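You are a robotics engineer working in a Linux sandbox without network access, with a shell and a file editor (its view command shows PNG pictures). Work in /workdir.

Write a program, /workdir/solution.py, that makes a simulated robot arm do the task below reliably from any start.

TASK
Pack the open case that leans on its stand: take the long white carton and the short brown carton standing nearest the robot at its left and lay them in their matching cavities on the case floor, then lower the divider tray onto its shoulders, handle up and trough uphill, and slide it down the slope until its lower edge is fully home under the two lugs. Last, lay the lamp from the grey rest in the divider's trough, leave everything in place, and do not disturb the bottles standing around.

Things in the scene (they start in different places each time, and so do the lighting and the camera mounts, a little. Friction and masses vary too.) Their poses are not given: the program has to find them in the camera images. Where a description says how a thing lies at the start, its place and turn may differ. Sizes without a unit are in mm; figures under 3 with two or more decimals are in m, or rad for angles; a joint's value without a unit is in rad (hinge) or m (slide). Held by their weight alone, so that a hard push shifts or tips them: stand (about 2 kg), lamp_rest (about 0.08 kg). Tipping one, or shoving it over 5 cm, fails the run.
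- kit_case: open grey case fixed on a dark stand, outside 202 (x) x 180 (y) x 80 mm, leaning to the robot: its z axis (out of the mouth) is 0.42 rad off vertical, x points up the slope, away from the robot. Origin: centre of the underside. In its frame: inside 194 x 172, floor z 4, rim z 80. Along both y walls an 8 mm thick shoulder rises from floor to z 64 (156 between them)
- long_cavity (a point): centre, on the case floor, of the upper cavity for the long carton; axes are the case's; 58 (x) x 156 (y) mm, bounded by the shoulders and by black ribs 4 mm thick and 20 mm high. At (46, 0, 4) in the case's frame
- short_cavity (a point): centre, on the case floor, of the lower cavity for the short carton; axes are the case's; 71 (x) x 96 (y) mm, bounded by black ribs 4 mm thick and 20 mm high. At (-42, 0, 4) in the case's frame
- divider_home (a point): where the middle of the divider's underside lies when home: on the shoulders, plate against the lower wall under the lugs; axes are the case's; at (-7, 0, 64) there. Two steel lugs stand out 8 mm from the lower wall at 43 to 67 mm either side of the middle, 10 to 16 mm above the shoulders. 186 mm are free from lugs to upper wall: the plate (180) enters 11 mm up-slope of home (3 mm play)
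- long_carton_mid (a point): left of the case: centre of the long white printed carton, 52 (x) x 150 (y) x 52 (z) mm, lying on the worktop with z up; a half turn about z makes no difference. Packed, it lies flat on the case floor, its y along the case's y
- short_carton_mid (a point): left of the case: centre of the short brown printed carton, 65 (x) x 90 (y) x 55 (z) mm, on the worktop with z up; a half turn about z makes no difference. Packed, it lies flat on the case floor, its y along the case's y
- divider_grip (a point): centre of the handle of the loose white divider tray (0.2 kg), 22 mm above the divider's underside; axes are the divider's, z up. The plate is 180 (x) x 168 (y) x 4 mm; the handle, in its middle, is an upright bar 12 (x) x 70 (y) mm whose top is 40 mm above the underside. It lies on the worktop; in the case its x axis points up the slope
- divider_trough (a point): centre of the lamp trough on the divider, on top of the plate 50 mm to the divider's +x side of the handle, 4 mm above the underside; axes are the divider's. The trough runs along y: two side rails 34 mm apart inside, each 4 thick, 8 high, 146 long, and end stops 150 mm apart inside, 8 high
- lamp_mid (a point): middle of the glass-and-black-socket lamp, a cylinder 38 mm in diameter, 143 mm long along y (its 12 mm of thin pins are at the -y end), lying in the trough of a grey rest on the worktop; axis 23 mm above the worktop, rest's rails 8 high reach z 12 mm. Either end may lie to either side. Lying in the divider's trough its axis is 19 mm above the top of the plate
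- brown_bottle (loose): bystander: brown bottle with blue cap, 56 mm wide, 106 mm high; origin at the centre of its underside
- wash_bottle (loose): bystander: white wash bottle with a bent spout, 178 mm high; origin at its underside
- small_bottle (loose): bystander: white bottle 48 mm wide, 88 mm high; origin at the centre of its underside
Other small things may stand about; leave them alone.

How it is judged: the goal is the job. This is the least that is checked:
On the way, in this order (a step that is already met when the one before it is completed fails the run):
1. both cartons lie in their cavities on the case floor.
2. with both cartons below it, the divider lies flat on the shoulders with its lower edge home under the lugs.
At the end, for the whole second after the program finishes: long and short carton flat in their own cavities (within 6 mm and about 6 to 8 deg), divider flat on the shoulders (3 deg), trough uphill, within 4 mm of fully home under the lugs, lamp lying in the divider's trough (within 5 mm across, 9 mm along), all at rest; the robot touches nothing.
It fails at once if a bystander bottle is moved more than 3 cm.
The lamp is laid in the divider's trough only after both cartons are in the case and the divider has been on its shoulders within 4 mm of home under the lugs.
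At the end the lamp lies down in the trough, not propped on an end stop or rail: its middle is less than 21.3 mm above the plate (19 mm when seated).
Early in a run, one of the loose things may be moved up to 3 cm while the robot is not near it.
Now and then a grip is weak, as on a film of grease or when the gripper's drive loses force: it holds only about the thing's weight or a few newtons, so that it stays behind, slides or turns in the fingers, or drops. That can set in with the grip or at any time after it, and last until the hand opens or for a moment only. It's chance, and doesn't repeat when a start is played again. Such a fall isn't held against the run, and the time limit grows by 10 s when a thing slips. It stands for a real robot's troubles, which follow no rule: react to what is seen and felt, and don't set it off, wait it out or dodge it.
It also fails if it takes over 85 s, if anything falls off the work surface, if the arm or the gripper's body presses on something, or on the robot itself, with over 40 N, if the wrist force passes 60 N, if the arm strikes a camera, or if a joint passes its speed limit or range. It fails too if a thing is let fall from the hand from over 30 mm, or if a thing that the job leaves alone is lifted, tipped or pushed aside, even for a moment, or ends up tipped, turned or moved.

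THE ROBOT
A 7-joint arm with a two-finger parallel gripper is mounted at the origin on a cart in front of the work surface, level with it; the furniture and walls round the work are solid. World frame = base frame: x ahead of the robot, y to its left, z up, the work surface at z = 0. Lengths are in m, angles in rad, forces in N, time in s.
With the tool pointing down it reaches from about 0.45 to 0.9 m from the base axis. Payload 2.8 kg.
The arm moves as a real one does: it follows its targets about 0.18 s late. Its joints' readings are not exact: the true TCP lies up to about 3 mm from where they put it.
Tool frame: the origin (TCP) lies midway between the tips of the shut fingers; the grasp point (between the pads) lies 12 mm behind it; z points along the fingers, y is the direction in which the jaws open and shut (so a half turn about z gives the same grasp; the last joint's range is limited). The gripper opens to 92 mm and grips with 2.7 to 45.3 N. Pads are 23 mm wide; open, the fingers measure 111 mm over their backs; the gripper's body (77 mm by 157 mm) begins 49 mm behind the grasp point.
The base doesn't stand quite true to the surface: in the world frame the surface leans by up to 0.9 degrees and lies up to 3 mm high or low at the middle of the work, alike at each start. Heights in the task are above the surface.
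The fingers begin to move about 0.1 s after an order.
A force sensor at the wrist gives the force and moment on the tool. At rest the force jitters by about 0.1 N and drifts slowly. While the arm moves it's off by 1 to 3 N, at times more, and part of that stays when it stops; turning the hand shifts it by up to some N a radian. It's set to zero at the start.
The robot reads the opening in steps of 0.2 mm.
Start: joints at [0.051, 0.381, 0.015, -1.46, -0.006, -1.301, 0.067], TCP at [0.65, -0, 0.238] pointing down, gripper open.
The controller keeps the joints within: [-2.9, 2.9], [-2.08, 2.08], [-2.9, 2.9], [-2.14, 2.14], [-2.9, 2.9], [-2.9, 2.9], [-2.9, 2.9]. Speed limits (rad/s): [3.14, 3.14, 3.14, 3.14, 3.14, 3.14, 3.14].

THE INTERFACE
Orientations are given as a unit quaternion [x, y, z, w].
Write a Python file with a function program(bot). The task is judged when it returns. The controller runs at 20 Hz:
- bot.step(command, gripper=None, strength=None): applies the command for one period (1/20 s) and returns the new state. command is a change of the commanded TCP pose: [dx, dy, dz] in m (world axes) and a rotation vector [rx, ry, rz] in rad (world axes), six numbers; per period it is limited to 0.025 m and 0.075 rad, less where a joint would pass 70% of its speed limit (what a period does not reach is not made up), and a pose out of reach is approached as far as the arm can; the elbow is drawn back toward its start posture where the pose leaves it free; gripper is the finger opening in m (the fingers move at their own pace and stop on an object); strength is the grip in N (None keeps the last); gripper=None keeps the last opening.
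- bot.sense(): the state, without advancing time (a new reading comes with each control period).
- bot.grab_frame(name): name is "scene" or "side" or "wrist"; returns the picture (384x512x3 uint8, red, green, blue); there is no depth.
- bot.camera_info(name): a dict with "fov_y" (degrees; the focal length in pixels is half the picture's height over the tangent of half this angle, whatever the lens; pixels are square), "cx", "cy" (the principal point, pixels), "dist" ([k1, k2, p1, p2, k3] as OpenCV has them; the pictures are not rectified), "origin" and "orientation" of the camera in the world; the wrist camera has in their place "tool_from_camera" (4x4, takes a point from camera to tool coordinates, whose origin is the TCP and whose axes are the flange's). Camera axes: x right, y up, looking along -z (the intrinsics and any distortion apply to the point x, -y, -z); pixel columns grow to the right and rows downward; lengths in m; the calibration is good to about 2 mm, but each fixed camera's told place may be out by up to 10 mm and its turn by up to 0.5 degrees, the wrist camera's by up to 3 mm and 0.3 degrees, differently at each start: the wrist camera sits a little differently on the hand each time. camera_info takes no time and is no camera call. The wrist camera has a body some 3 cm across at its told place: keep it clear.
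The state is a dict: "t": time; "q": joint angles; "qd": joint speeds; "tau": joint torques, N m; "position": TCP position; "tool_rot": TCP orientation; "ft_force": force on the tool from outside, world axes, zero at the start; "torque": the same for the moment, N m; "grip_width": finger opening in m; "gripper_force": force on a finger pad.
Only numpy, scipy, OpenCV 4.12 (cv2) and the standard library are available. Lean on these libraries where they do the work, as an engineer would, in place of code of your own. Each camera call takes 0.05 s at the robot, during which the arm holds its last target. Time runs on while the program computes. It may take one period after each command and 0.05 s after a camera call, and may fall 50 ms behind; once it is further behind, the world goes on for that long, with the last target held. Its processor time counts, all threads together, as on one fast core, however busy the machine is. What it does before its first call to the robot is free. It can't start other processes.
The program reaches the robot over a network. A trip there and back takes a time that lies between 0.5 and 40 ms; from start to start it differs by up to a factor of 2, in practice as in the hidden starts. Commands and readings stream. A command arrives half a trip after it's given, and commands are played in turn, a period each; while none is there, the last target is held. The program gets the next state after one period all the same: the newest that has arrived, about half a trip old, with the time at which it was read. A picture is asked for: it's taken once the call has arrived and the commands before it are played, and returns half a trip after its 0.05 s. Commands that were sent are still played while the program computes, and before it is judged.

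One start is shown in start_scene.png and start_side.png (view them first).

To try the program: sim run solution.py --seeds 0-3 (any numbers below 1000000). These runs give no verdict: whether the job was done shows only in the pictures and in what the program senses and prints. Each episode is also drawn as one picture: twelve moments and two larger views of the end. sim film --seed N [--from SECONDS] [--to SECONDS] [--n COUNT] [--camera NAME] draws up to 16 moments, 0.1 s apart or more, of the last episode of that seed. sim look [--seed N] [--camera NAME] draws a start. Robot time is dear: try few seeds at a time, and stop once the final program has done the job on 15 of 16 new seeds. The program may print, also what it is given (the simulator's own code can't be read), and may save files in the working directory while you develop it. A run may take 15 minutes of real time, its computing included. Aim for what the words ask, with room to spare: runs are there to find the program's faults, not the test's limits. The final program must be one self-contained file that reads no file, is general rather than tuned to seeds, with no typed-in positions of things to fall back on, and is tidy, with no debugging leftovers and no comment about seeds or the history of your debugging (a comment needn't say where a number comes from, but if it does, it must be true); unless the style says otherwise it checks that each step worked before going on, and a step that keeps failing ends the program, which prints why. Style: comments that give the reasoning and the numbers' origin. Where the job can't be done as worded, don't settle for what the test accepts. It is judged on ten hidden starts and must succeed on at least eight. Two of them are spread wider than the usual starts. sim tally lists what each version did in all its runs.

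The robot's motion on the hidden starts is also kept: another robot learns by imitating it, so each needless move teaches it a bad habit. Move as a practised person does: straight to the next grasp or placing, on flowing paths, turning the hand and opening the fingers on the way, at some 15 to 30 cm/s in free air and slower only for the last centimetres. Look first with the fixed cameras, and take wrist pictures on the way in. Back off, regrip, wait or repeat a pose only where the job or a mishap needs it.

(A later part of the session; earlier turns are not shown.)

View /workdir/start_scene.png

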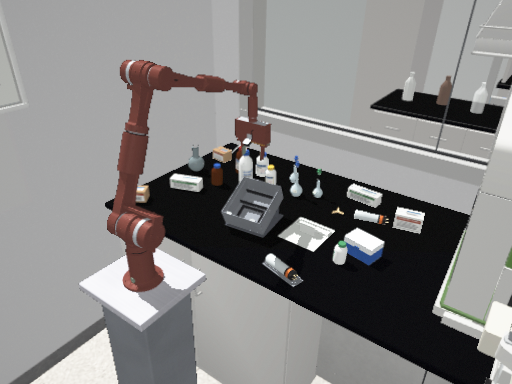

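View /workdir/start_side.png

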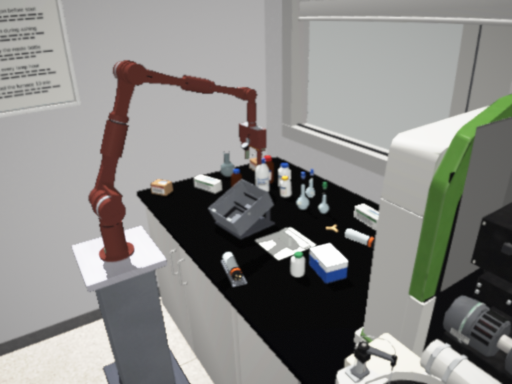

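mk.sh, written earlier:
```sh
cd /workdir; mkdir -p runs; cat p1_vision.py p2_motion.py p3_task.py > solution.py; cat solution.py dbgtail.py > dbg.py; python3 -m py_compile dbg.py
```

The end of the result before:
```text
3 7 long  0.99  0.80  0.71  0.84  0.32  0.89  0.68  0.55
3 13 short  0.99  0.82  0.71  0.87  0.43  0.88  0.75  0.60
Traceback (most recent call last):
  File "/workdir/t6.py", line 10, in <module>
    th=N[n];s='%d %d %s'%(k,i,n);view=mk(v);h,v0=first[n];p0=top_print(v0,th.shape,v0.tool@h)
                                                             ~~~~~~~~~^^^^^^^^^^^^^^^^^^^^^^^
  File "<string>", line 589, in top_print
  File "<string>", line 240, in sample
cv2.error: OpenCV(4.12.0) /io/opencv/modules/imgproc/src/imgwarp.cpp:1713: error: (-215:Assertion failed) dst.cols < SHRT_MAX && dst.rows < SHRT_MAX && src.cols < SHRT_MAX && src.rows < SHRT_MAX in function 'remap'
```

```bash
cd /workdir && python3 - <<'E'
s=open('p1_vision.py').read()
a=s.index('def top_print(');b=s.index('def trough_side(')
s=s[:a]+'''def same_marks(before, after, shape, in_hand):
    """The correlation between two wrist pictures of the marks on top of a held thing."""
    x, y, z = shape.hi[0]
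    top = np.dstack([*np.meshgrid(span(x - 0.006, 0.0005), span(y - 0.006, MM)), ])
    uv = before.project(apply(before.tool @ in_hand, np.insert(top, 2, z, axis=2)))
    seen = sample(before.free, uv) > 0
    return np.corrcoef([sample(view.fine_lines(), uv)[seen] for view in (before, after)])[0, 1]


'''.replace("np.dstack([*np.meshgrid(span(x - 0.006, 0.0005), span(y - 0.006, MM)), ])","np.dstack(np.meshgrid(span(x - 0.006, 0.0005), span(y - 0.006, MM)))")+s[b:]
open('p1_vision.py','w').write(s)
E
sh mk.sh
cat > t6.py <<'E'
exec(open('t5.py').read().split('for k in range(3')[0])
for k in range(3,len(os.listdir('runs'))):
    L=pickle.load(open(f'runs/{k}.pkl','rb'));first={}
    for i,v in enumerate(L['views']):
        for n in ('long','short','div'):
            fs=[f for f in L['fits'] if f[0]==i and f[1]==n]
            if not fs or v[3] is None or abs(v[4]-N[n].width)>.002: continue
            h=inv(v[3])@max(fs,key=lambda f:f[3])[2]
            if n not in first or v[3][2,3]<.12 and abs(v[3][1,3])>.2: first[n]=h,mk(v);continue
            th=N[n];s='%d %d %s'%(k,i,n);h,v0=first[n]
            for d in (0,2,5,12,30):
                view=mk(v[:2]+(np.roll(v[2],d,0),)+v[3:])
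                s+=' %5.2f'%same_marks(v0,view,th.shape,h)
            print(s)
E
python3 t6.py | sort -k3,3 -s
```

```text
3 19 div  0.65  0.60  0.49  0.39  0.07
5 19 div  0.93  0.91  0.86  0.68  0.19
6 19 div  0.52  0.50  0.48  0.41  0.08
7 19 div  0.92  0.91  0.85  0.68  0.12
8 23 div  0.95  0.95  0.90  0.72  0.12
9 19 div  0.98  0.94  0.87  0.66  0.11
10 19 div  0.71  0.66  0.57  0.39  0.04
11 27 div  0.99  0.95  0.86  0.67  0.12
12 19 div  0.98  0.94  0.86  0.66  0.11
13 19 div  0.91  0.89  0.83  0.67  0.14
14 22 div  0.70  0.66  0.58  0.39  0.02
15 31 div  0.95  0.88  0.78  0.58  0.10
3 7 long  0.99  0.91  0.77  0.76  0.46
4 7 long  0.95  0.89  0.76  0.72  0.29
4 8 long  0.69  0.64  0.58  0.54  0.14
4 9 long  0.52  0.51  0.49  0.43  0.12
4 10 long  0.43  0.44  0.43  0.38  0.12
5 7 long  0.98  0.89  0.75  0.70  0.22
6 7 long  0.98  0.90  0.77  0.74  0.32
7 7 long  0.97  0.90  0.78  0.73  0.48
8 7 long  0.93  0.88  0.74  0.71  0.35
9 7 long  0.99  0.92  0.79  0.75  0.43
10 7 long  0.96  0.89  0.77  0.71  0.25
11 7 long  0.99  0.91  0.76  0.73  0.39
12 7 long  0.99  0.92  0.79  0.75  0.43
13 7 long  0.99  0.92  0.78  0.75  0.47
14 7 long  0.96  0.89  0.77  0.71  0.25
15 7 long  0.99  0.93  0.79  0.76  0.47
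16 7 long  0.86  0.81  0.68  0.64  0.43
3 13 short  0.98  0.91  0.82  0.77  0.46
5 13 short  0.99  0.91  0.79  0.70  0.35
6 13 short  0.99  0.91  0.81  0.76  0.44
7 13 short  0.99  0.89  0.78  0.75  0.46
8 17 short  0.89  0.80  0.67  0.60  0.27
9 13 short  0.91  0.80  0.67  0.63  0.34
10 13 short  0.96  0.88  0.78  0.75  0.45
11 21 short  0.93  0.81  0.71  0.72  0.54
12 13 short  0.91  0.80  0.67  0.63  0.33
13 13 short  0.96  0.86  0.74  0.70  0.40
14 13 short  0.96  0.88  0.79  0.76  0.46
15 25 short  0.94  0.85  0.75  0.70  0.39
```

```bash
cd /workdir && python3 - <<'E'
s=open('p1_vision.py').read()
a=s.index('def find_astray(');b=s.index('def same_marks(')
s=s[:a]+'''def find_astray(view, thing, others):
    """A thing that has come down in or on the case, within 9 cm below where it was last held.
    An edge that lands on a rib or a lug tips it; a carton may also roll a long way."""
    roll = {"divider": span(0.3, 0.1), "lamp": [0]}.get(thing.name, span(0.75, 0.25))
    poses = [thing.pose @ frame(R=turn(tip)) for tip in grid(span(0.24, 0.12), roll, span(0.24, 0.12))]
    shifts = grid(span(0.036, 0.006), span(0.024, 0.006), np.arange(0, -0.1, -0.02))
    found = search(view, thing.shape, poses, shifts, 3, keep=16)
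    matches = [fit(view, thing.shape, T, ADRIFT, others, (8, 6, 4, 3, 2)) for T in found]
    return best_of(match for match in matches if plausible(view, thing, match))


'''+s[b:]
open('p1_vision.py','w').write(s)
E
sed -i 's/from dataclasses import dataclass, replace/from dataclasses import dataclass/' p1_vision.py
sh mk.sh
cat > t7.py <<'E'
exec(open('t5.py').read().split('_f=fit')[0])
from t2 import draw
E
cat > t7.py <<'E'
exec(open('t5.py').read().split('_f=fit')[0])
L=pickle.load(open('runs/16.pkl','rb'));o=[]
for i in (8,10,12):
    v=mk(L['views'][i]);case=[f for f in L['fits'] if f[0]==i and f[1]=='case'];case=max(case,key=lambda f:f[3])[2]
    th=N['long'];th.pose=case@frame((.046,0,.09));t=time.process_time()
    m=find_astray(v,th,[(CASE,case)]);c=inv(case)@m.pose
    print(c[:3,3]*1e3,np.degrees(rotvec(c[:3,:3])),m.agree,m.seen,time.process_time()-t)
    im=v.rgb.astype('u1');_,uv,_,s=v.edge_points(th.shape,m.pose)
    for u in uv: cv2.circle(im,tuple(u.round().astype(int)),1,(255,0,255),-1)
    o.append(im)
cv2.imwrite('pics/a.png',np.hstack(o)[...,::-1])
E
python3 t7.py
```

View /workdir/pics/a.png

```text
[37.  -1.5 39.7] [ -0.4 -42.4   0.1] 0.9841269841269841 1.0 1.104671265
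[36.8 -1.4 39.5] [-0.2 45.7 -0.1] 0.9920634920634921 1.0 1.1182092359999998
[36.9 -1.5 39.5] [ -0.3 -43.4   0.1] 0.9761904761904762 1.0 1.051871578
```

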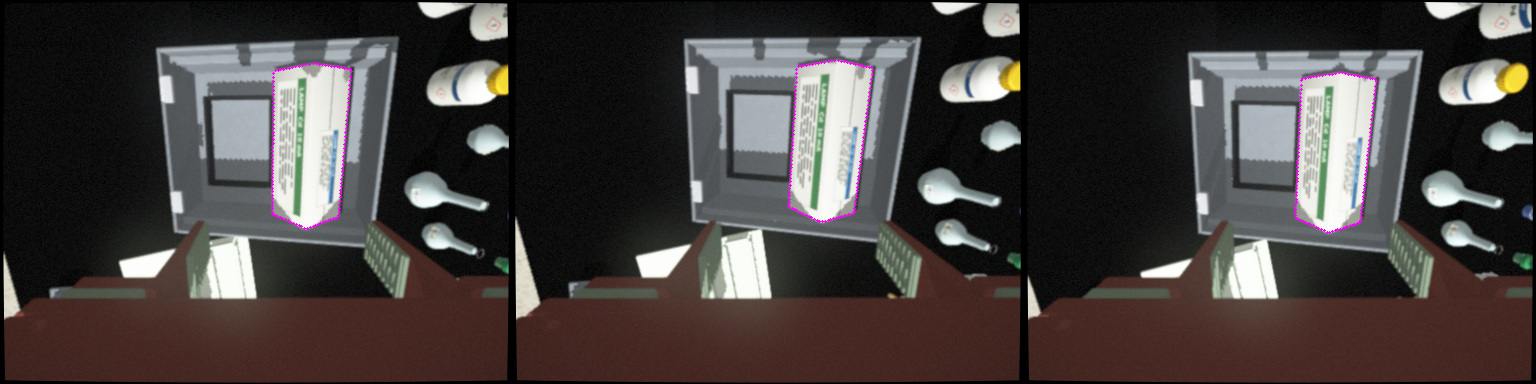

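```bash
cd /workdir && python3 - <<'E'
def sub(f,a,b,n=1):
    s=open(f).read();assert s.count(a)==1,(f,a,s.count(a));open(f,'w').write(s.replace(a,b))
def cut(f,a,b,new):
    s=open(f).read();i=s.index(a);j=s.index(b,i);open(f,'w').write(s[:i]+new+s[j:])
v='p1_vision.py';m='p2_motion.py';t='p3_task.py'
cut(v,'def find_astray(','def same_marks(','''def find_astray(view, thing, case, others):
    """A thing that has come down in or on the case, within 9 cm below where it was last held.
    It falls toward the downhill side, so that is the edge that lands on a rib or a lug and tips it."""
    rolls = {"divider": span(0.3, 0.1), "lamp": [0]}.get(thing.name, np.arange(-0.3, 0.8, 0.175))
    tips = grid(span(0.24, 0.12), rolls, span(0.24, 0.12)) @ case[:3, :3].T
    poses = [nudged(thing.pose, np.r_[0, 0, 0, tip]) for tip in tips]
    shifts = grid(span(0.036, 0.006), span(0.024, 0.006), np.arange(0, -0.1, -0.02))
    found = search(view, thing.shape, poses, shifts, 3, keep=16)
    matches = [fit(view, thing.shape, T, ADRIFT, others, (8, 6, 4, 3, 2)) for T in found]
    return best_of(match for match in matches if plausible(view, thing, match))


''')
sub(v,'''        self.behind = "black"  # the worktop; or "white", the case and what is in it
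''','')
sub(v,'''    spot: np.ndarray = None''','''    picture: View = None  # in which that was last measured
    spot: np.ndarray = None''')
# arm
sub(m,'''                lost, self.held = self.held, None
''','''                lost, self.held = self.held, None
                lost.pose = self.pose @ lost.in_hand
''')
sub(m,'''    def close_on(self, thing):
        self.opening, self.strength = 0.0, thing.strength
''','''    def close_on(self, thing, widest):
        opened, self.opening, self.strength = self.opening, 0.0, thing.strength
''')
sub(m,'width < thing.opening - 0.004','width < opened - 0.004')
sub(m,'if abs(self.state["grip_width"] - thing.width) > 0.004:','if not thing.width - 0.004 < self.state["grip_width"] < widest + 0.004:')
# in hand
cut(t,'    def measure_in_hand(','    # ---- moving about','''    def measure_in_hand(self, view, thing, first=False):
        """Update where the thing sits in the fingers; returns the change, or None if it is not
        made out. The jaws leave it free only to slide along the pads and turn about their axis.
        The first picture has the black worktop behind it; later ones overrule it only if clear."""
        loose = np.array([0.005, 0.002, 0.003, 0.005, 0.03, 0.005])
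        T, axes = view.tool @ thing.in_hand, view.tool[:3, :3]
        if thing is self.lamp:
            # Its slim outline says little of its depth, and the grey rest below would mislead.
            loose[1] = 0.0003
            thing.shape.behind = "black"
            view.blank(apply(thing.spot, LampShape.REST), margin=6)
            match = fit(view, thing.shape, T, loose * (1, 1, 0.1, 0.2, 0.1, 0.2), reaches=(8, 5, 3), axes=axes)
        elif first:
            match = fit(view, thing.shape, T, loose, reaches=(10, 6, 3, 2), axes=axes)
        else:
            match = fit(view, thing.shape, T, loose * 0.15, reaches=(4, 3, 2), axes=axes)
        if match.agree < (0.6 if thing is self.lamp else 0.8):
            pivot = view.tool @ frame(-Z * 0.012)
            poses = [pivot @ frame(R=turn(Y * a)) @ inv(pivot) @ T for a in span(0.7, 0.1)]
            along = span(0.018 if first else 0.003, 0.003)  # a weak grip lets it sink and turn, no more
            shifts = grid(along, [0], np.arange(-0.009, 0.022, 0.003)) @ axes.T
            moved = best_of(fit(view, thing.shape, T, loose, reaches=(8, 5, 3, 2), axes=axes)
                            for T in search(view, thing.shape, poses, shifts, 3, keep=3))
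            if moved.agree > max(match.agree + 0.15, 0.6 if first else 0.8):
                match = moved
        if match.agree < 0.5:
            return None
        now = inv(view.tool) @ match.pose
        change, thing.in_hand, thing.picture = difference(now, thing.in_hand), now, view
        if first and match.agree > 0.9:
            self.between_jaws = now[1, 3]
        return change

''')
sub(t,'''            if thing is not self.lamp:  # its glass cannot be told from the white divider
                self.measure_in_hand(view, thing)
''','''            # Against the case an outline is less sure than print that has not moved (unmoved, it
            # correlates by 0.86 or more), and the lamp's glass cannot be told from the white divider.
            if thing is not self.lamp and same_marks(thing.picture, view, thing.shape, thing.in_hand) < 0.8:
                self.measure_in_hand(view, thing)
''')
sub(t,'''            thing.shape.behind = "black"
            change = self.measure_in_hand(arm.look(), thing, first=True)
            thing.shape.behind = "white"
''','''            change = self.measure_in_hand(arm.look(), thing, first=True)
''')
cut(t,'    def carry(','    def lower(','''    def carry(self, thing, way_in):
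        """Bring the thing to the start of its way in, measuring it and the case on the way."""
        arm = self.arm

        def start():
            return self.hand_for(thing, way_in()[0][0])

        if thing.astray:
            self.lift_out(thing)
            self.travel(start())
        else:
            # The lamp has to be well off its rest to have black behind it.
            lifted = arm.goal[2] + (0.12 if thing is self.lamp else 0.04)
            self.travel(start(), lift=0.06)
            arm.run_until(lambda: arm.state["position"][2] > lifted)
            change = self.measure_in_hand(arm.look(), thing, first=True)
            if change is None or np.linalg.norm(change[:3]) > 0.012 or np.linalg.norm(change[3:]) > 0.15:
                raise Mishap(f"the {thing.name} is slipping in the fingers")
            arm.steer(start())
            self.until_within(0.035)
            # The stand may have been shoved early on; by the divider's turn the case is well known.
            self.measure_case(arm.look(), wide=thing in self.cartons)
            arm.steer(start())
        arm.finish()

''')
sub(t,'''        self.arm = Arm(bot)
''','''        self.cartons = self.long, self.short
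        self.arm = Arm(bot)
''')
s=open(t).read().replace('in (self.long, self.short)','in self.cartons');open(t,'w').write(s)
# spot
cut(t,'    def spot(','    def note_bottles','''    def spot(self, thing, views, zone):
        """Find a thing on the worktop."""
        best = Match()
        for view in views:
            best = best_of([best, find_on_worktop(view, thing, zone, self.in_the_way())])
            if best.merit > 0.93:
                break
        return best

''')
sub(v,'from itertools import product\n','')
# grasp
sub(t,'''        elif thing is self.lamp or thing.astray:
            return thing.pose @ flip @ self.grip(thing)
''','''        elif thing is self.lamp:
            return thing.pose @ flip @ self.grip(thing)
        elif thing.astray:
            # The walls leave room only for a hand square to the case, so a rolled carton is
            # taken by its ridges, which lie lower than its faces would.
            roll = self.roll(thing)
            return thing.pose @ frame(R=turn(-Y * roll)) @ frame(-Z * 0.013 * abs(roll)) @ flip @ self.grip(thing)
''')
sub(t,'''    def choose_grasp(''','''    def roll(self, thing):
        """How far it has rolled about its own y from lying flat in the case."""
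        up = thing.pose[:3, :3].T @ self.case[:3, 2]
        return np.arctan2(-up[0], up[2])

    def choose_grasp(''')
sub(t,'''        # In the case there is little room for the fingers.
        arm.opening = thing.width + 0.018 if thing.astray else thing.opening
''','''        roll = abs(self.roll(thing)) if thing.astray and thing in self.cartons else 0
        across = thing.width * np.cos(roll) + 2 * thing.rest * np.sin(roll)
        # In the case there is little room for the fingers.
        arm.opening = min(across + 0.016, 0.092) if thing.astray else thing.opening
''')
sub(t,'arm.close_on(thing)','arm.close_on(thing, across)')
sub(t,'''        arm.go(grasp, 1.4 if thing.astray else 0.95)
        arm.finish(early=1.1 if thing.astray else 0.6)
''','''        arm.go(grasp, 2.2 if thing.astray else 0.95)
        arm.finish(early=1.9 if thing.astray else 0.6)
''')
sub(t,'''        thing.in_hand[1, 3] = self.between_jaws
''','''        thing.in_hand[1, 3], thing.picture = self.between_jaws, None
''')
sub(t,'''if thing is not self.lamp and same_marks(thing.picture, view, thing.shape, thing.in_hand) < 0.8:''','''if thing is not self.lamp and same_marks(thing, view) < 0.8:''')
cut(v,'def same_marks(','def trough_side','''def same_marks(thing, view):
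    """How well the marks on top of a held thing correlate with those in its last picture."""
    before = thing.picture
    if before is None:
        return 0.0
    x, y, z = thing.shape.hi[0]
    top = np.insert(np.dstack(np.meshgrid(span(x - 0.006, 0.0005), span(y - 0.006, MM))), 2, z, axis=2)
    uv = before.project(apply(before.tool @ thing.in_hand, top))
    seen = sample(before.free, uv) > 0
    return np.corrcoef([sample(picture.fine_lines(), uv)[seen] for picture in (before, view)])[0, 1]


''')
cut(t,'    def let_go(','    def least_short','''    def leave_and_check(self, thing):
        """Draw back, and see on the way out whether the thing lies right."""
        expected = self.seat(thing)[0]
        if (inv(self.case) @ thing.pose)[1, 1] < 0:
            expected = expected @ HALF_TURN
        self.draw_back(0.06 if thing is self.lamp else 0.022)  # from lower down, the hand hides the lamp's socket
        view = self.arm.look()
        self.measure_case(view, also=(thing.shape, self.case @ expected))
        if thing is self.lamp:
            thing.shape.behind = "white"
        spread = (0.003, 0.003, 0.002, 0.015, 0.015, 0.02)
        match = fit(view, thing.shape, self.case @ expected, spread, self.in_the_way(), (6, 4, 3, 2), self.case[:3, :3])
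        lies = inv(self.case) @ match.pose
        if match.agree > 0.55 and self.lies_right(thing, lies):
            self.packed[thing.name] = thing, lies
        return thing.name in self.packed

    def let_go(self, thing, opening):
        thing.pose = self.arm.pose @ thing.in_hand
        self.arm.open_to(opening)
        if not self.leave_and_check(thing):
            raise Mishap(f"the {thing.name} is not seen to lie right")

''')
sub(t,'self.let_go(thing, 0.052, clear=0.06)  # from lower down, the hand hides the socket','self.let_go(thing, 0.052)')
sub(t,'''        self.carry(thing, way_in)
        self.lower(thing, way_in, slack=0.008)
''','''        if thing.astray:
            # Taken by its ridges, it may or may not have rolled flat in the jaws. Set down
            # half way between the two, it settles the right way up on the worktop.
            thing.in_hand = thing.in_hand @ frame(R=turn(-Y * self.roll(thing) / 2))
            self.put_back(thing)
            self.fetch(thing)
        self.carry(thing, way_in)
        self.lower(thing, way_in, slack=0.008)
''')
cut(t,'    def recover(','def edge_first(','''    def recover(self, thing):
        """Free the hand, then find where the thing has got to."""
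        arm = self.arm
        arm.brake()
        if arm.held:
            self.put_back(thing)
        arm.opening = thing.width + 0.016 if self.over_case(arm.goal[:3]) else thing.opening
        arm.wait(0.3)  # and let it come to rest
        arm.touching = False
        if thing.pose is None:
            return
        if self.over_case(arm.goal[:3]):
            if thing.in_hand is not None and self.leave_and_check(thing):
                return
        elif arm.goal[2] < 0.11:
            arm.shift(Z * (0.11 - arm.goal[2]))
        arm.finish()
        x, y = thing.pose[:2, 3]
        zone = (max(x - 0.25, 0.26), min(x + 0.2, 0.73), max(y - 0.25, -0.55), min(y + 0.25, 0.52))
        near_case = self.over_case(thing.pose[:3, 3], margin=0.06)
        if not (self.seek_on_worktop(thing, zone, ("wrist", "scene", "side"))
                or near_case and self.seek_in_case(thing)):
            self.look_around(thing, zone)

    def seek_on_worktop(self, thing, zone, cameras):
        thing.astray = False
        # A lamp that has been lifted may be back on its rest or beside it.
        grounds = (("rest", 0.023), ("black", 0.019)) if thing is self.lamp else ()
        for camera in cameras:
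            view = self.arm.look(camera)
            for behind in grounds or [None]:
                if behind:
                    thing.shape.behind, thing.rest = behind
                match = self.spot(thing, [view], zone)
                if match.merit > 0.8:
                    self.take_pose(thing, match, view if camera == "wrist" else None)
                    return True
        return False

    def seek_in_case(self, thing):
        arm = self.arm
        # From here the wrist camera has the whole case in view, clear of the fingers.
        self.travel(self.case @ frame((0.02, -0.045, RIM + 0.11), turn(Y * 0.2) @ SQUARE))
        arm.opening = 0.09
        arm.finish()
        view = arm.look()
        if not self.measure_case(view):
            self.measure_case(view, wide=True)
        if thing is self.lamp:
            thing.shape.behind = "white"
        match = find_astray(view, thing, self.case, self.in_the_way())
        if match.merit < 0.7:
            return False
        thing.astray = True
        self.take_pose(thing, match, view)
        lies = inv(self.case) @ thing.pose
        if self.lies_right(thing, lies):
            self.packed[thing.name] = thing, lies
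        return True


''')
sub(t,'''        if np.abs(apply(inv(self.case), arm.pose[:3, 3])[:2]).max() < 0.1:
''','''        if self.over_case(arm.pose[:3, 3]):
''')
sub(t,'''    def put_back(''','''    def over_case(self, point, margin=0.0):
        return (np.abs(apply(inv(self.case), point)[:2]) < np.add((0.101, 0.09), margin)).all()

    def put_back(''')
E
grep -n "behind" p3_task.py; sed -n '/def look_around/,/def sight/p' p3_task.py
```

```text
106:        The first picture has the black worktop behind it; later ones overrule it only if clear."""
112:            thing.shape.behind = "black"
339:            # The lamp has to be well off its rest to have black behind it.
427:            thing.shape.behind = "white"
555:            for behind in grounds or [None]:
556:                if behind:
557:                    thing.shape.behind, thing.rest = behind
574:            thing.shape.behind = "white"
    def look_around(self, thing, zone):
        """For a thing the fixed cameras cannot see: look down on the zone from above."""
        for x in np.clip((zone[1] - 0.15, zone[0] + 0.15), 0.48, 0.7):
            self.travel(frame((x, (zone[2] + zone[3]) / 2 - 0.03, 0.26), SQUARE))
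            self.until_within(0.04)
            view = self.arm.look()
            self.note_bottles(view)
            match = self.spot(thing, [view], zone)
            if match.merit > 0.75:
                return self.take_pose(thing, match, view)
        raise Mishap(f"the {thing.name} is not to be seen")

    def sight(self, thing, view, wide):
```

```bash
cd /workdir && python3 - <<'E'
def sub(f,a,b,n=1):
    s=open(f).read();assert s.count(a)==n,(f,a,s.count(a));open(f,'w').write(s.replace(a,b))
def cut(f,a,b,new):
    s=open(f).read();i=s.index(a);j=s.index(b,i);open(f,'w').write(s[:i]+new+s[j:])
v='p1_vision.py';m='p2_motion.py';t='p3_task.py'
sub(v,'''    def __init__(self):
        super().__init__([((-13''','''    def __init__(self, behind):
        super().__init__([((-13''')
sub(v,'self.behind = "rest"','self.behind = behind')
sub(v,'Thing("lamp", LampShape(), 0.023','Thing("lamp", LAMP["rest"], 0.023')
sub(v,'CASE = case_shape()\n','LAMP = {behind: LampShape(behind) for behind in LampShape.SIDES}\nCASE = case_shape()\n')
sub(v,'from dataclasses import dataclass\n','from dataclasses import dataclass\nfrom itertools import product\n')
sub(t,'thing.shape.behind = "black"','thing.shape = LAMP["black"]')
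sub(t,'thing.shape.behind = "white"','thing.shape = LAMP["white"]',2)
cut(t,'    def spot(','    def note_bottles','''    def spot(self, thing, views, zone):
        """Find a thing on the worktop. A lamp that has been lifted may lie on its rest or beside it."""
        ways = [(thing.shape, thing.rest)]
        if thing is self.lamp and thing.spot is not None:
            ways = [(LAMP["rest"], 0.023), (LAMP["black"], 0.019)]
        best, best_way = Match(), ways[0]
        for view, way in product(views, ways):
            thing.shape, thing.rest = way
            match = find_on_worktop(view, thing, zone, self.in_the_way())
            if match.merit > best.merit:
                best, best_way = match, way
            if best.merit > 0.93:
                break
        thing.shape, thing.rest = best_way
        return best

''')
cut(t,'    def seek_on_worktop(','    def seek_in_case','''    def seek_on_worktop(self, thing, zone):
        thing.astray = False
        for camera in ("wrist", "scene", "side"):
            view = self.arm.look(camera)
            match = self.spot(thing, [view], zone)
            if match.merit > 0.8:
                self.take_pose(thing, match, view if camera == "wrist" else None)
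                return True
        return False

''')
sub(t,'''        if not (self.seek_on_worktop(thing, zone, ("wrist", "scene", "side"))
                or near_case and self.seek_in_case(thing)):''','''        if not (self.seek_on_worktop(thing, zone) or (near_case and self.seek_in_case(thing))):''')
sub(t,'if thing.in_hand is not None and self.leave_and_check(thing):','if self.leave_and_check(thing, agree=0.8):  # it may have fallen into place')
sub(t,'def leave_and_check(self, thing):','def leave_and_check(self, thing, agree):')
sub(t,'if match.agree > 0.55 and self.lies_right','if match.agree > agree and self.lies_right')
sub(t,'if not self.leave_and_check(thing):','if not self.leave_and_check(thing, agree=0.55):  # its seat was felt, so less of it need be seen')
sub(t,'arm.shift(-arm.pose[:3, 2] * (clear + 0.028 - height()))','arm.shift(-arm.pose[:3, 2] * max(clear + 0.028 - height(), 0))')
sub(t,'top = 0.104 if self.long.name in self.packed and self.short.name in self.packed else RIM','top = 0.104 if all(carton.name in self.packed for carton in self.cartons) else RIM')
E
sh mk.sh
cat > mkd.sh <<'E'
(cat dbg.py droptail.py; echo "DROPS=$2") > $1
E
sed -i 's/_st\[.n.\]=5/_st["n"]=2/' droptail.py
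sh mkd.sh dA.py "{'long carton':'abs(c[1])<.01 and c[2]<.105','divider':'abs(c[1])<.01 and c[2]<.092'}"
sh mkd.sh dB.py "{'long carton':'z>.09','short carton':'z>.12','divider':'z>.12','lamp':'z>.08'}"
sim run dA.py --seeds 20; sim run dB.py --seeds 21
```

```text
seed 20: ran (58.56 s)
  peaks (forces smoothed over 0.04 s; joint_speed as a share of its limit): {'wrist_N': 16.53, 'joint_speed': 0.7}
  printed:
    DROP long carton 7.4 [ 46.3  -0.6 102.2]
    7.7 s: the long carton slipped out of the fingers
    DROP divider 43.1 [ 4.5 -2.  91.7]
    43.4 s: the divider caught 20 mm above its seat
    packed
    run 18
seed 20 drawn, picture: /workdir/pics/film_39_20.png
1 run
seed 21: ran (50.69 s)
  peaks (forces smoothed over 0.04 s; joint_speed as a share of its limit): {'wrist_N': 9.13, 'joint_speed': 0.44}
  printed:
    DROP long carton 4.8 [-241.6  167.2  141.6]
    5.1 s: the long carton slipped out of the fingers
    DROP short carton 18.0 [-119.9  170.8  117.5]
    18.3 s: the short carton slipped out of the fingers
    23.7 s: the jaws closed to 55 mm, not on the short carton
    36.7 s: the short carton is not where it was seen
    49.1 s: the short carton is not where it was seen
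    gave up on the short carton after 4 tries
    run 19
seed 21 drawn, picture: /workdir/pics/film_40_21.png
1 run
```

```bash
cd /workdir && python3 an.py 18 7 50; cp pics/a.png pics/b.png; python3 an.py 19 4 30
```

View /workdir/pics/b.png

View /workdir/pics/a.png

```text
8 8.4  | case w [577.3 -30.1  60.5] [  0.2 -23.3  -0.2] a0.66 s0.58 | long incase [44.2 -1.1 29. ] [0.  0.2 0.1] a0.71 s0.76
9 8.7 
12 10.7  | case w [579.  -31.1  59.8] [  0.3 -23.4  -0.1] a0.78 s0.92 | long incase [36.8 -1.3 39.4] [-0.7 42.  -0.8] a0.97 s1.00
13 13.1  | long incase [36.5 -0.1 38.4] [-0.6 43.6 -0.8] a0.95 s1.00
14 20.1  | long hand [-0.5 -7.2  1.8] [-0.1 -0.1 22.1] a0.75 s0.55
15 20.4  | long hand [ -2.5 -16.5  35.5] [ 0.3 -0.1 12.6] a0.92 s0.61
16 22.5  | long hand [-1.6  0.7  2.9] [ 0.2  0.2 -0.5] a1.00 s0.37
17 23.6  | case w [579.5 -32.   59. ] [  0.3 -23.4  -0.1] a0.88 s0.38
18 24.2  | case w [578.3 -30.5  59.1] [  0.3 -23.4  -0.1] a0.80 s0.57
19 27.5  | case w [578.3 -30.9  59.4] [  0.2 -23.4  -0.2] a0.71 s0.53 | long incase [43.1  0.7 30.1] [-0.1 -0.1 -0.2] a0.97 s0.76
20 29.4  | short w [547.5 364.   35.5] [-12.5   0.6  -0.4] a1.00 s1.00
21 29.8  | short w [547.3 363.7  33.7] [-12.4   0.6  -0.4] a1.00 s1.00
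22 31.9  | short hand [-0.   0.7  1.7] [ 0.   0.5 -0.2] a1.00 s0.51
23 33.3  | case w [578.3 -32.3  59.1] [  0.4 -23.4  -0. ] a0.60 s0.39
24 34.0  | case w [578.4 -31.   59.4] [  0.1 -23.4  -0.5] a0.66 s0.44
25 37.3  | case w [579.3 -31.9  61.7] [  0.1 -23.5  -0.3] a0.68 s0.34 | short incase [-45.    1.   30.4] [0.  0.1 0. ] a1.00 s0.84
26 38.9  | div w [ 472.1 -269.3    7.8] [ 6.9  0.7 -0.2] a1.00 s0.63
27 39.2  | div w [ 473.3 -266.7    8.4] [ 6.8  0.7 -0.3] a1.00 s0.83
28 41.3  | div hand [-0.4  0.6 11.4] [-0.  -0.3 -0.1] a1.00 s0.65
29 42.1  | case w [580.8 -31.3  59.8] [ -0.1 -23.4  -0.1] a0.69 s0.19
30 42.8  | div hand [-0.4  0.7 11.5] [-0.  -0.3 -0.1] a0.96 s0.65 | case w [580.2 -31.   59.5] [  0.2 -23.5  -0.1] a0.70 s0.25
31 43.9  | div hand [ 1.7  0.8 31.9] [ 0.   3.9 -0.1] a0.92 s0.70 | case w [581.9 -31.3  59.7] [  0.3 -23.5  -0.1] a0.77 s0.35
32 48.5  | case w [581.2 -31.2  61. ] [  0.2 -23.5  -0.1] a0.84 s0.35 | div incase [-7.   1.3 63.7] [-0.  0. -0.] a1.00 s0.66
4.075 press None [-198.3  252.2   59.8]
15.7917 press None [36.7 -0.1 31.4]
19.7917 press [-1.9  0.9  6.1] [-168.1  257.2   49.5]
21.5583 press None [-176.5  257.2   51.7]
26.7 press [-2.8  0.3  5.9] [46.2  0.4 30.6]
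30.925 press None [-36.3 394.8  -9.2]
36.425 press [-8.5  0.1 11. ] [-42.    0.6  31. ]
40.3167 press None [-114.6 -234.7    4.8]
43.4417 press [-6.4  0.4 10.6] [ 4.1 -1.1 83.9]
46.375 press [-4.   0.3  6.1] [ 6.   0.5 63.5]
47.775 press [ 2.7 -0.6  2.4] [-7.4  1.4 67.2]
52.025 press None [-270.5 -274.3   78.4]
56.2083 press [-5.5  0.8  7.9] [42.5  1.3 85.7]
5 4.8  | long hand [1.1 0.5 1.2] [ 0.   0.6 -0.1] a1.00 s0.38
6 5.5  | long w [442.4 300.2  33.5] [16.7  0.4 -0.1] a1.00 s1.00
7 6.3  | long w [441.7 299.2  32.5] [16.5  0.6 -0.2] a1.00 s0.94
8 6.6  | long w [441.5 298.8  32.7] [16.5  0.7 -0. ] a1.00 s1.00
9 8.7  | long hand [-0.2  0.5  2.1] [-0.   0.4 -0.1] a1.00 s0.37
10 9.7  | case w [668.  103.4  57.1] [ -9.5 -23.4  -0.2] a0.74 s0.39
11 10.3  | case w [670.5 102.3  56.5] [ -9.6 -23.4  -0.1] a0.71 s0.54
12 13.6  | case w [670.8 101.9  56.9] [ -9.7 -23.3  -0. ] a0.82 s0.54 | long incase [43.   2.5 31.4] [-0.1 -0.2 -0.2] a1.00 s0.77
13 15.1  | short w [541.1 317.5  33.8] [-2.8  0.6 -0.3] a1.00 s1.00
14 15.4  | short w [540.2 317.   33.6] [-3.1  0.6 -0.2] a1.00 s1.00
15 17.9  | short hand [-0.3  0.6  3. ] [-0.   0.7 -0.1] a1.00 s0.51
16 18.7  | case w [670.6 102.5  57.2] [ -9.7 -23.5   0.1] a0.76 s0.60 | short incase [-40.6   4.7  30.4] [ 0.   0.1 -0. ] a0.46 s0.75
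17 19.0  | short w [493.5 231.   31.8] [-92.2  -0.3  -0.7] a0.52 s0.91
19 21.0  | short w [489.1 230.2  32.1] [87.1  0.3  0.8] a0.57 s1.00
20 21.6  | short w [490.6 228.7  35.4] [87.5  0.2  0.8] a0.75 s0.94
21 24.7  | short w [497.8 233.3  30.7] [-92.6  -0.3  -0.6] a0.65 s1.00
23 28.0  | short w [494.3 225.8  28.2] [-92.2  -0.4  -0.7] a0.81 s0.97
3.8667 press None [-267.   167.9   91.8]
7.7333 press None [-262.6  136.5   90.4]
12.775 press [-5.1  1.4  6.9] [45.1  1.9 31.1]
17.025 press None [-160.1  189.2   46.3]
23.3167 press None [-190.2   94.7   60.6]
```

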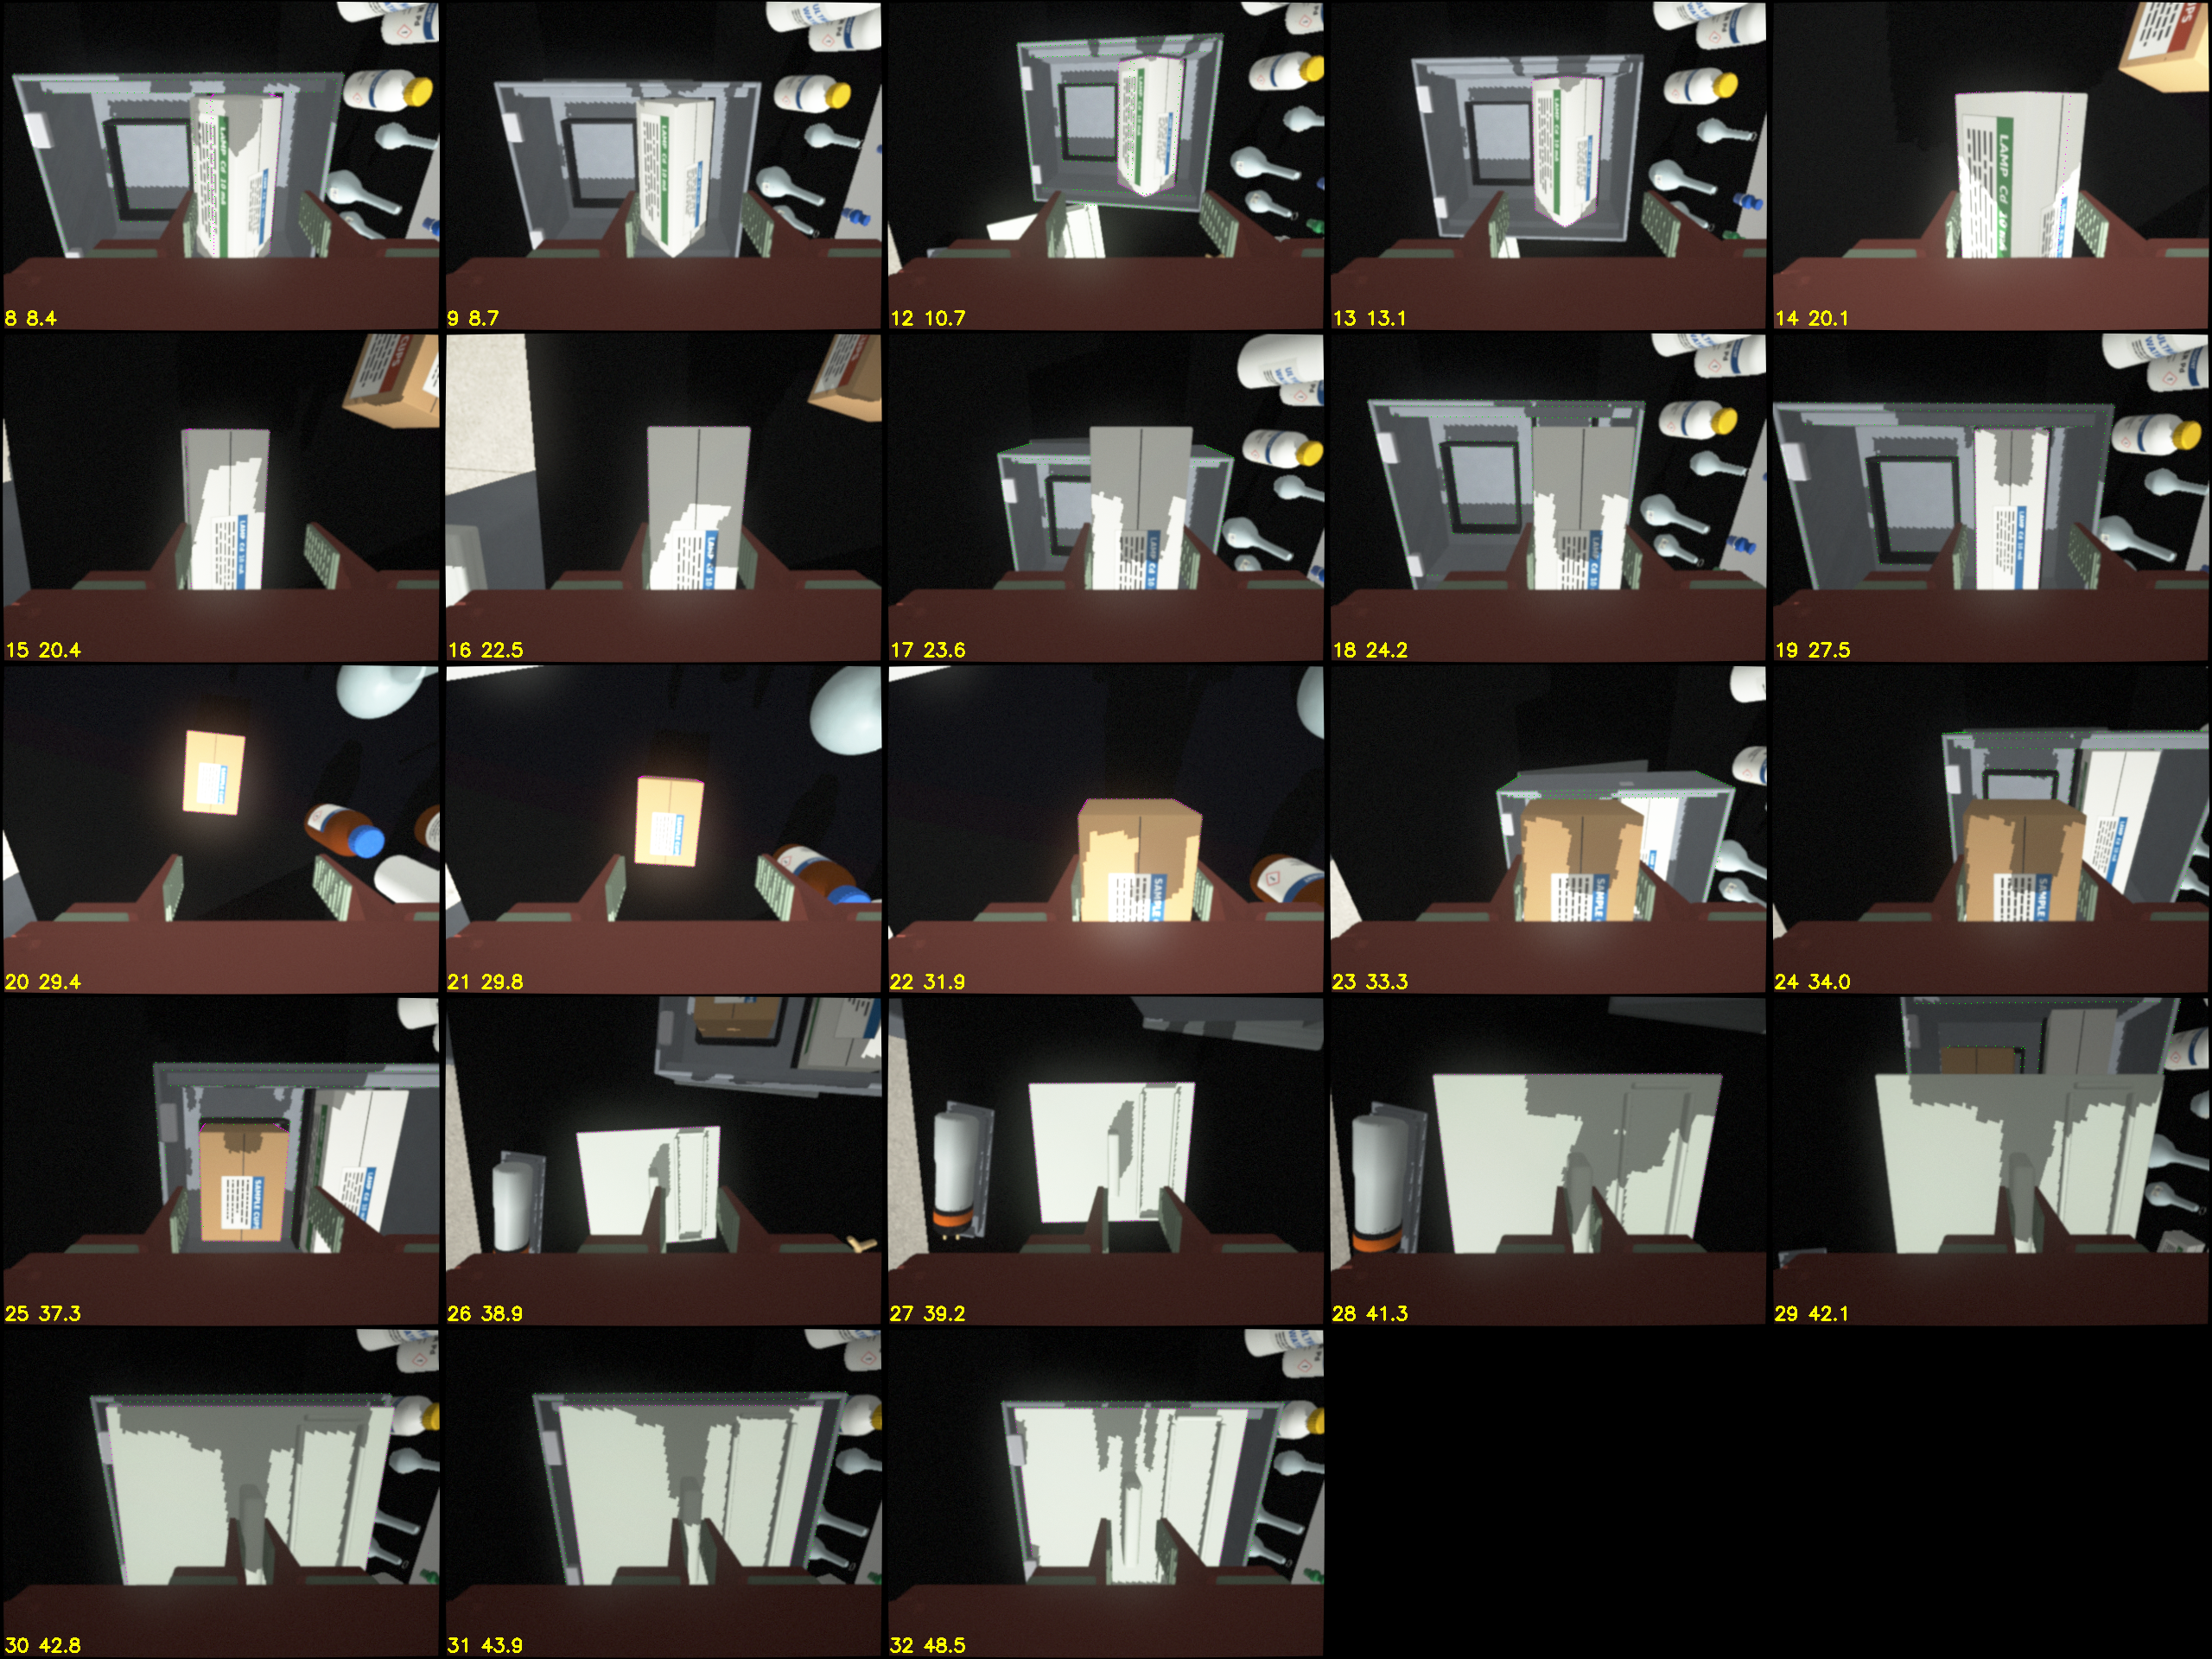

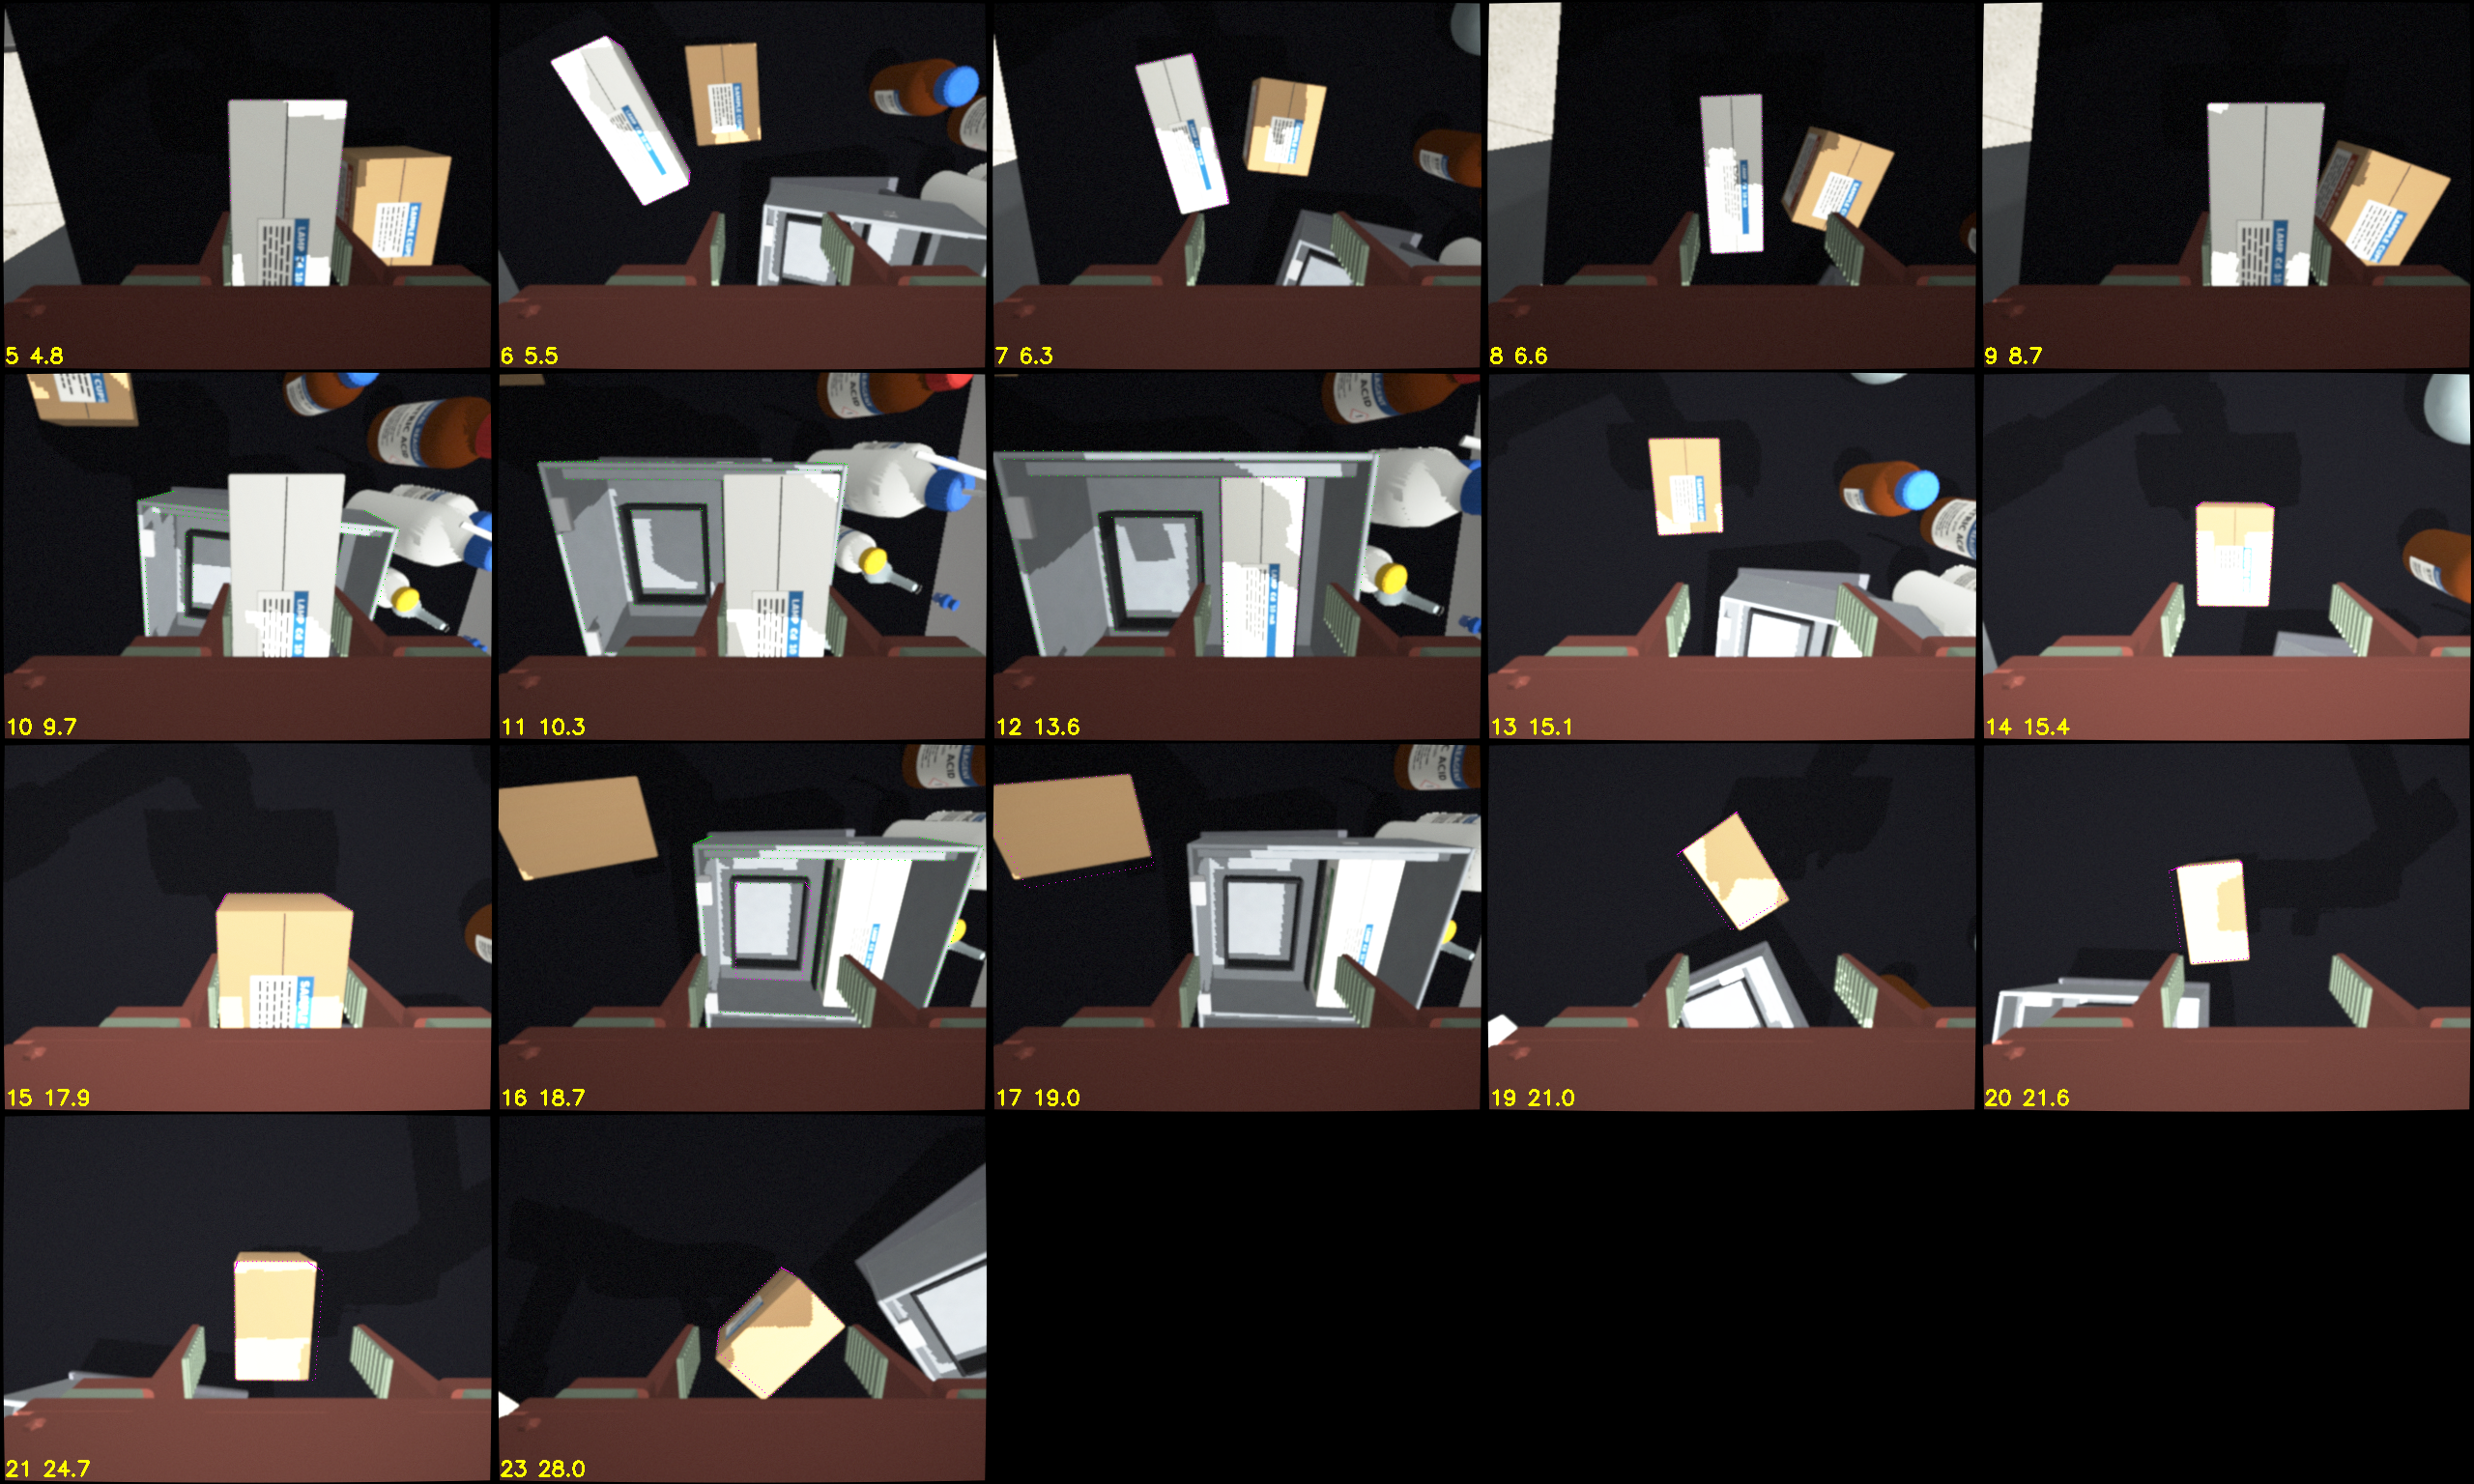

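```bash
cd /workdir && python3 - <<'E'
def sub(f,a,b,n=1):
    s=open(f).read();assert s.count(a)==n,(f,a,s.count(a));open(f,'w').write(s.replace(a,b))
t='p3_task.py'
sub(t,'''        arm.open_to(thing.opening)
        thing.pose, thing.astray = thing.spot, False
        arm.shift(Z * 0.05)
''','''        arm.open_to(max(thing.opening, min(arm.state["grip_width"] + 0.016, 0.092)))
        thing.pose, thing.astray = thing.spot, False
        arm.shift(-arm.pose[:3, 2] * 0.1)
        arm.finish()
''')
E
sed -i 's/_st\["n"\]=2/_st["n"]=4/' droptail.py; sh mk.sh
sh mkd.sh dA.py "{'divider':'abs(c[1])<.01 and c[2]<.095','lamp':'abs(c[1])<.01 and c[2]<.11'}"
sh mkd.sh dB.py "{'divider':'z>.09','lamp':'z>.07'}"
sim run dA.py --seeds 22; sim run dB.py --seeds 23
```

```text
seed 22: ran (57.18 s)
  peaks (forces smoothed over 0.04 s; joint_speed as a share of its limit): {'wrist_N': 17.43, 'joint_speed': 0.28}
  printed:
    DROP divider 25.6 [ 5.  -1.8 95. ]
    26.0 s: the divider caught 21 mm above its seat
    DROP lamp 38.9 [ 43.2  -0.3 107.2]
    39.3 s: the lamp caught 5 mm above its seat
    40.9 s: the lamp caught 6 mm above its seat
    42.4 s: the lamp caught 6 mm above its seat
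    42.9 s: the lamp does not go in
    packed
    run 20
seed 22 drawn, picture: /workdir/pics/film_41_22.png
1 run
seed 23: ran (46.84 s)
  peaks (forces smoothed over 0.04 s; joint_speed as a share of its limit): {'wrist_N': 37.56, 'joint_speed': 0.48}
  printed:
    DROP divider 23.5 [ -13.  -317.6   48.3]
    24.0 s: the divider slipped out of the fingers
    DROP lamp 37.5 [-181.8 -176.5  106.5]
    37.9 s: the lamp slipped out of the fingers
    40.6 s: the fingers met something on the way down to the lamp
    42.9 s: the fingers met something on the way down to the lamp
    45.3 s: the fingers met something on the way down to the lamp
    gave up on the lamp after 4 tries
    run 21
seed 23 drawn, picture: /workdir/pics/film_42_23.png
1 run
```

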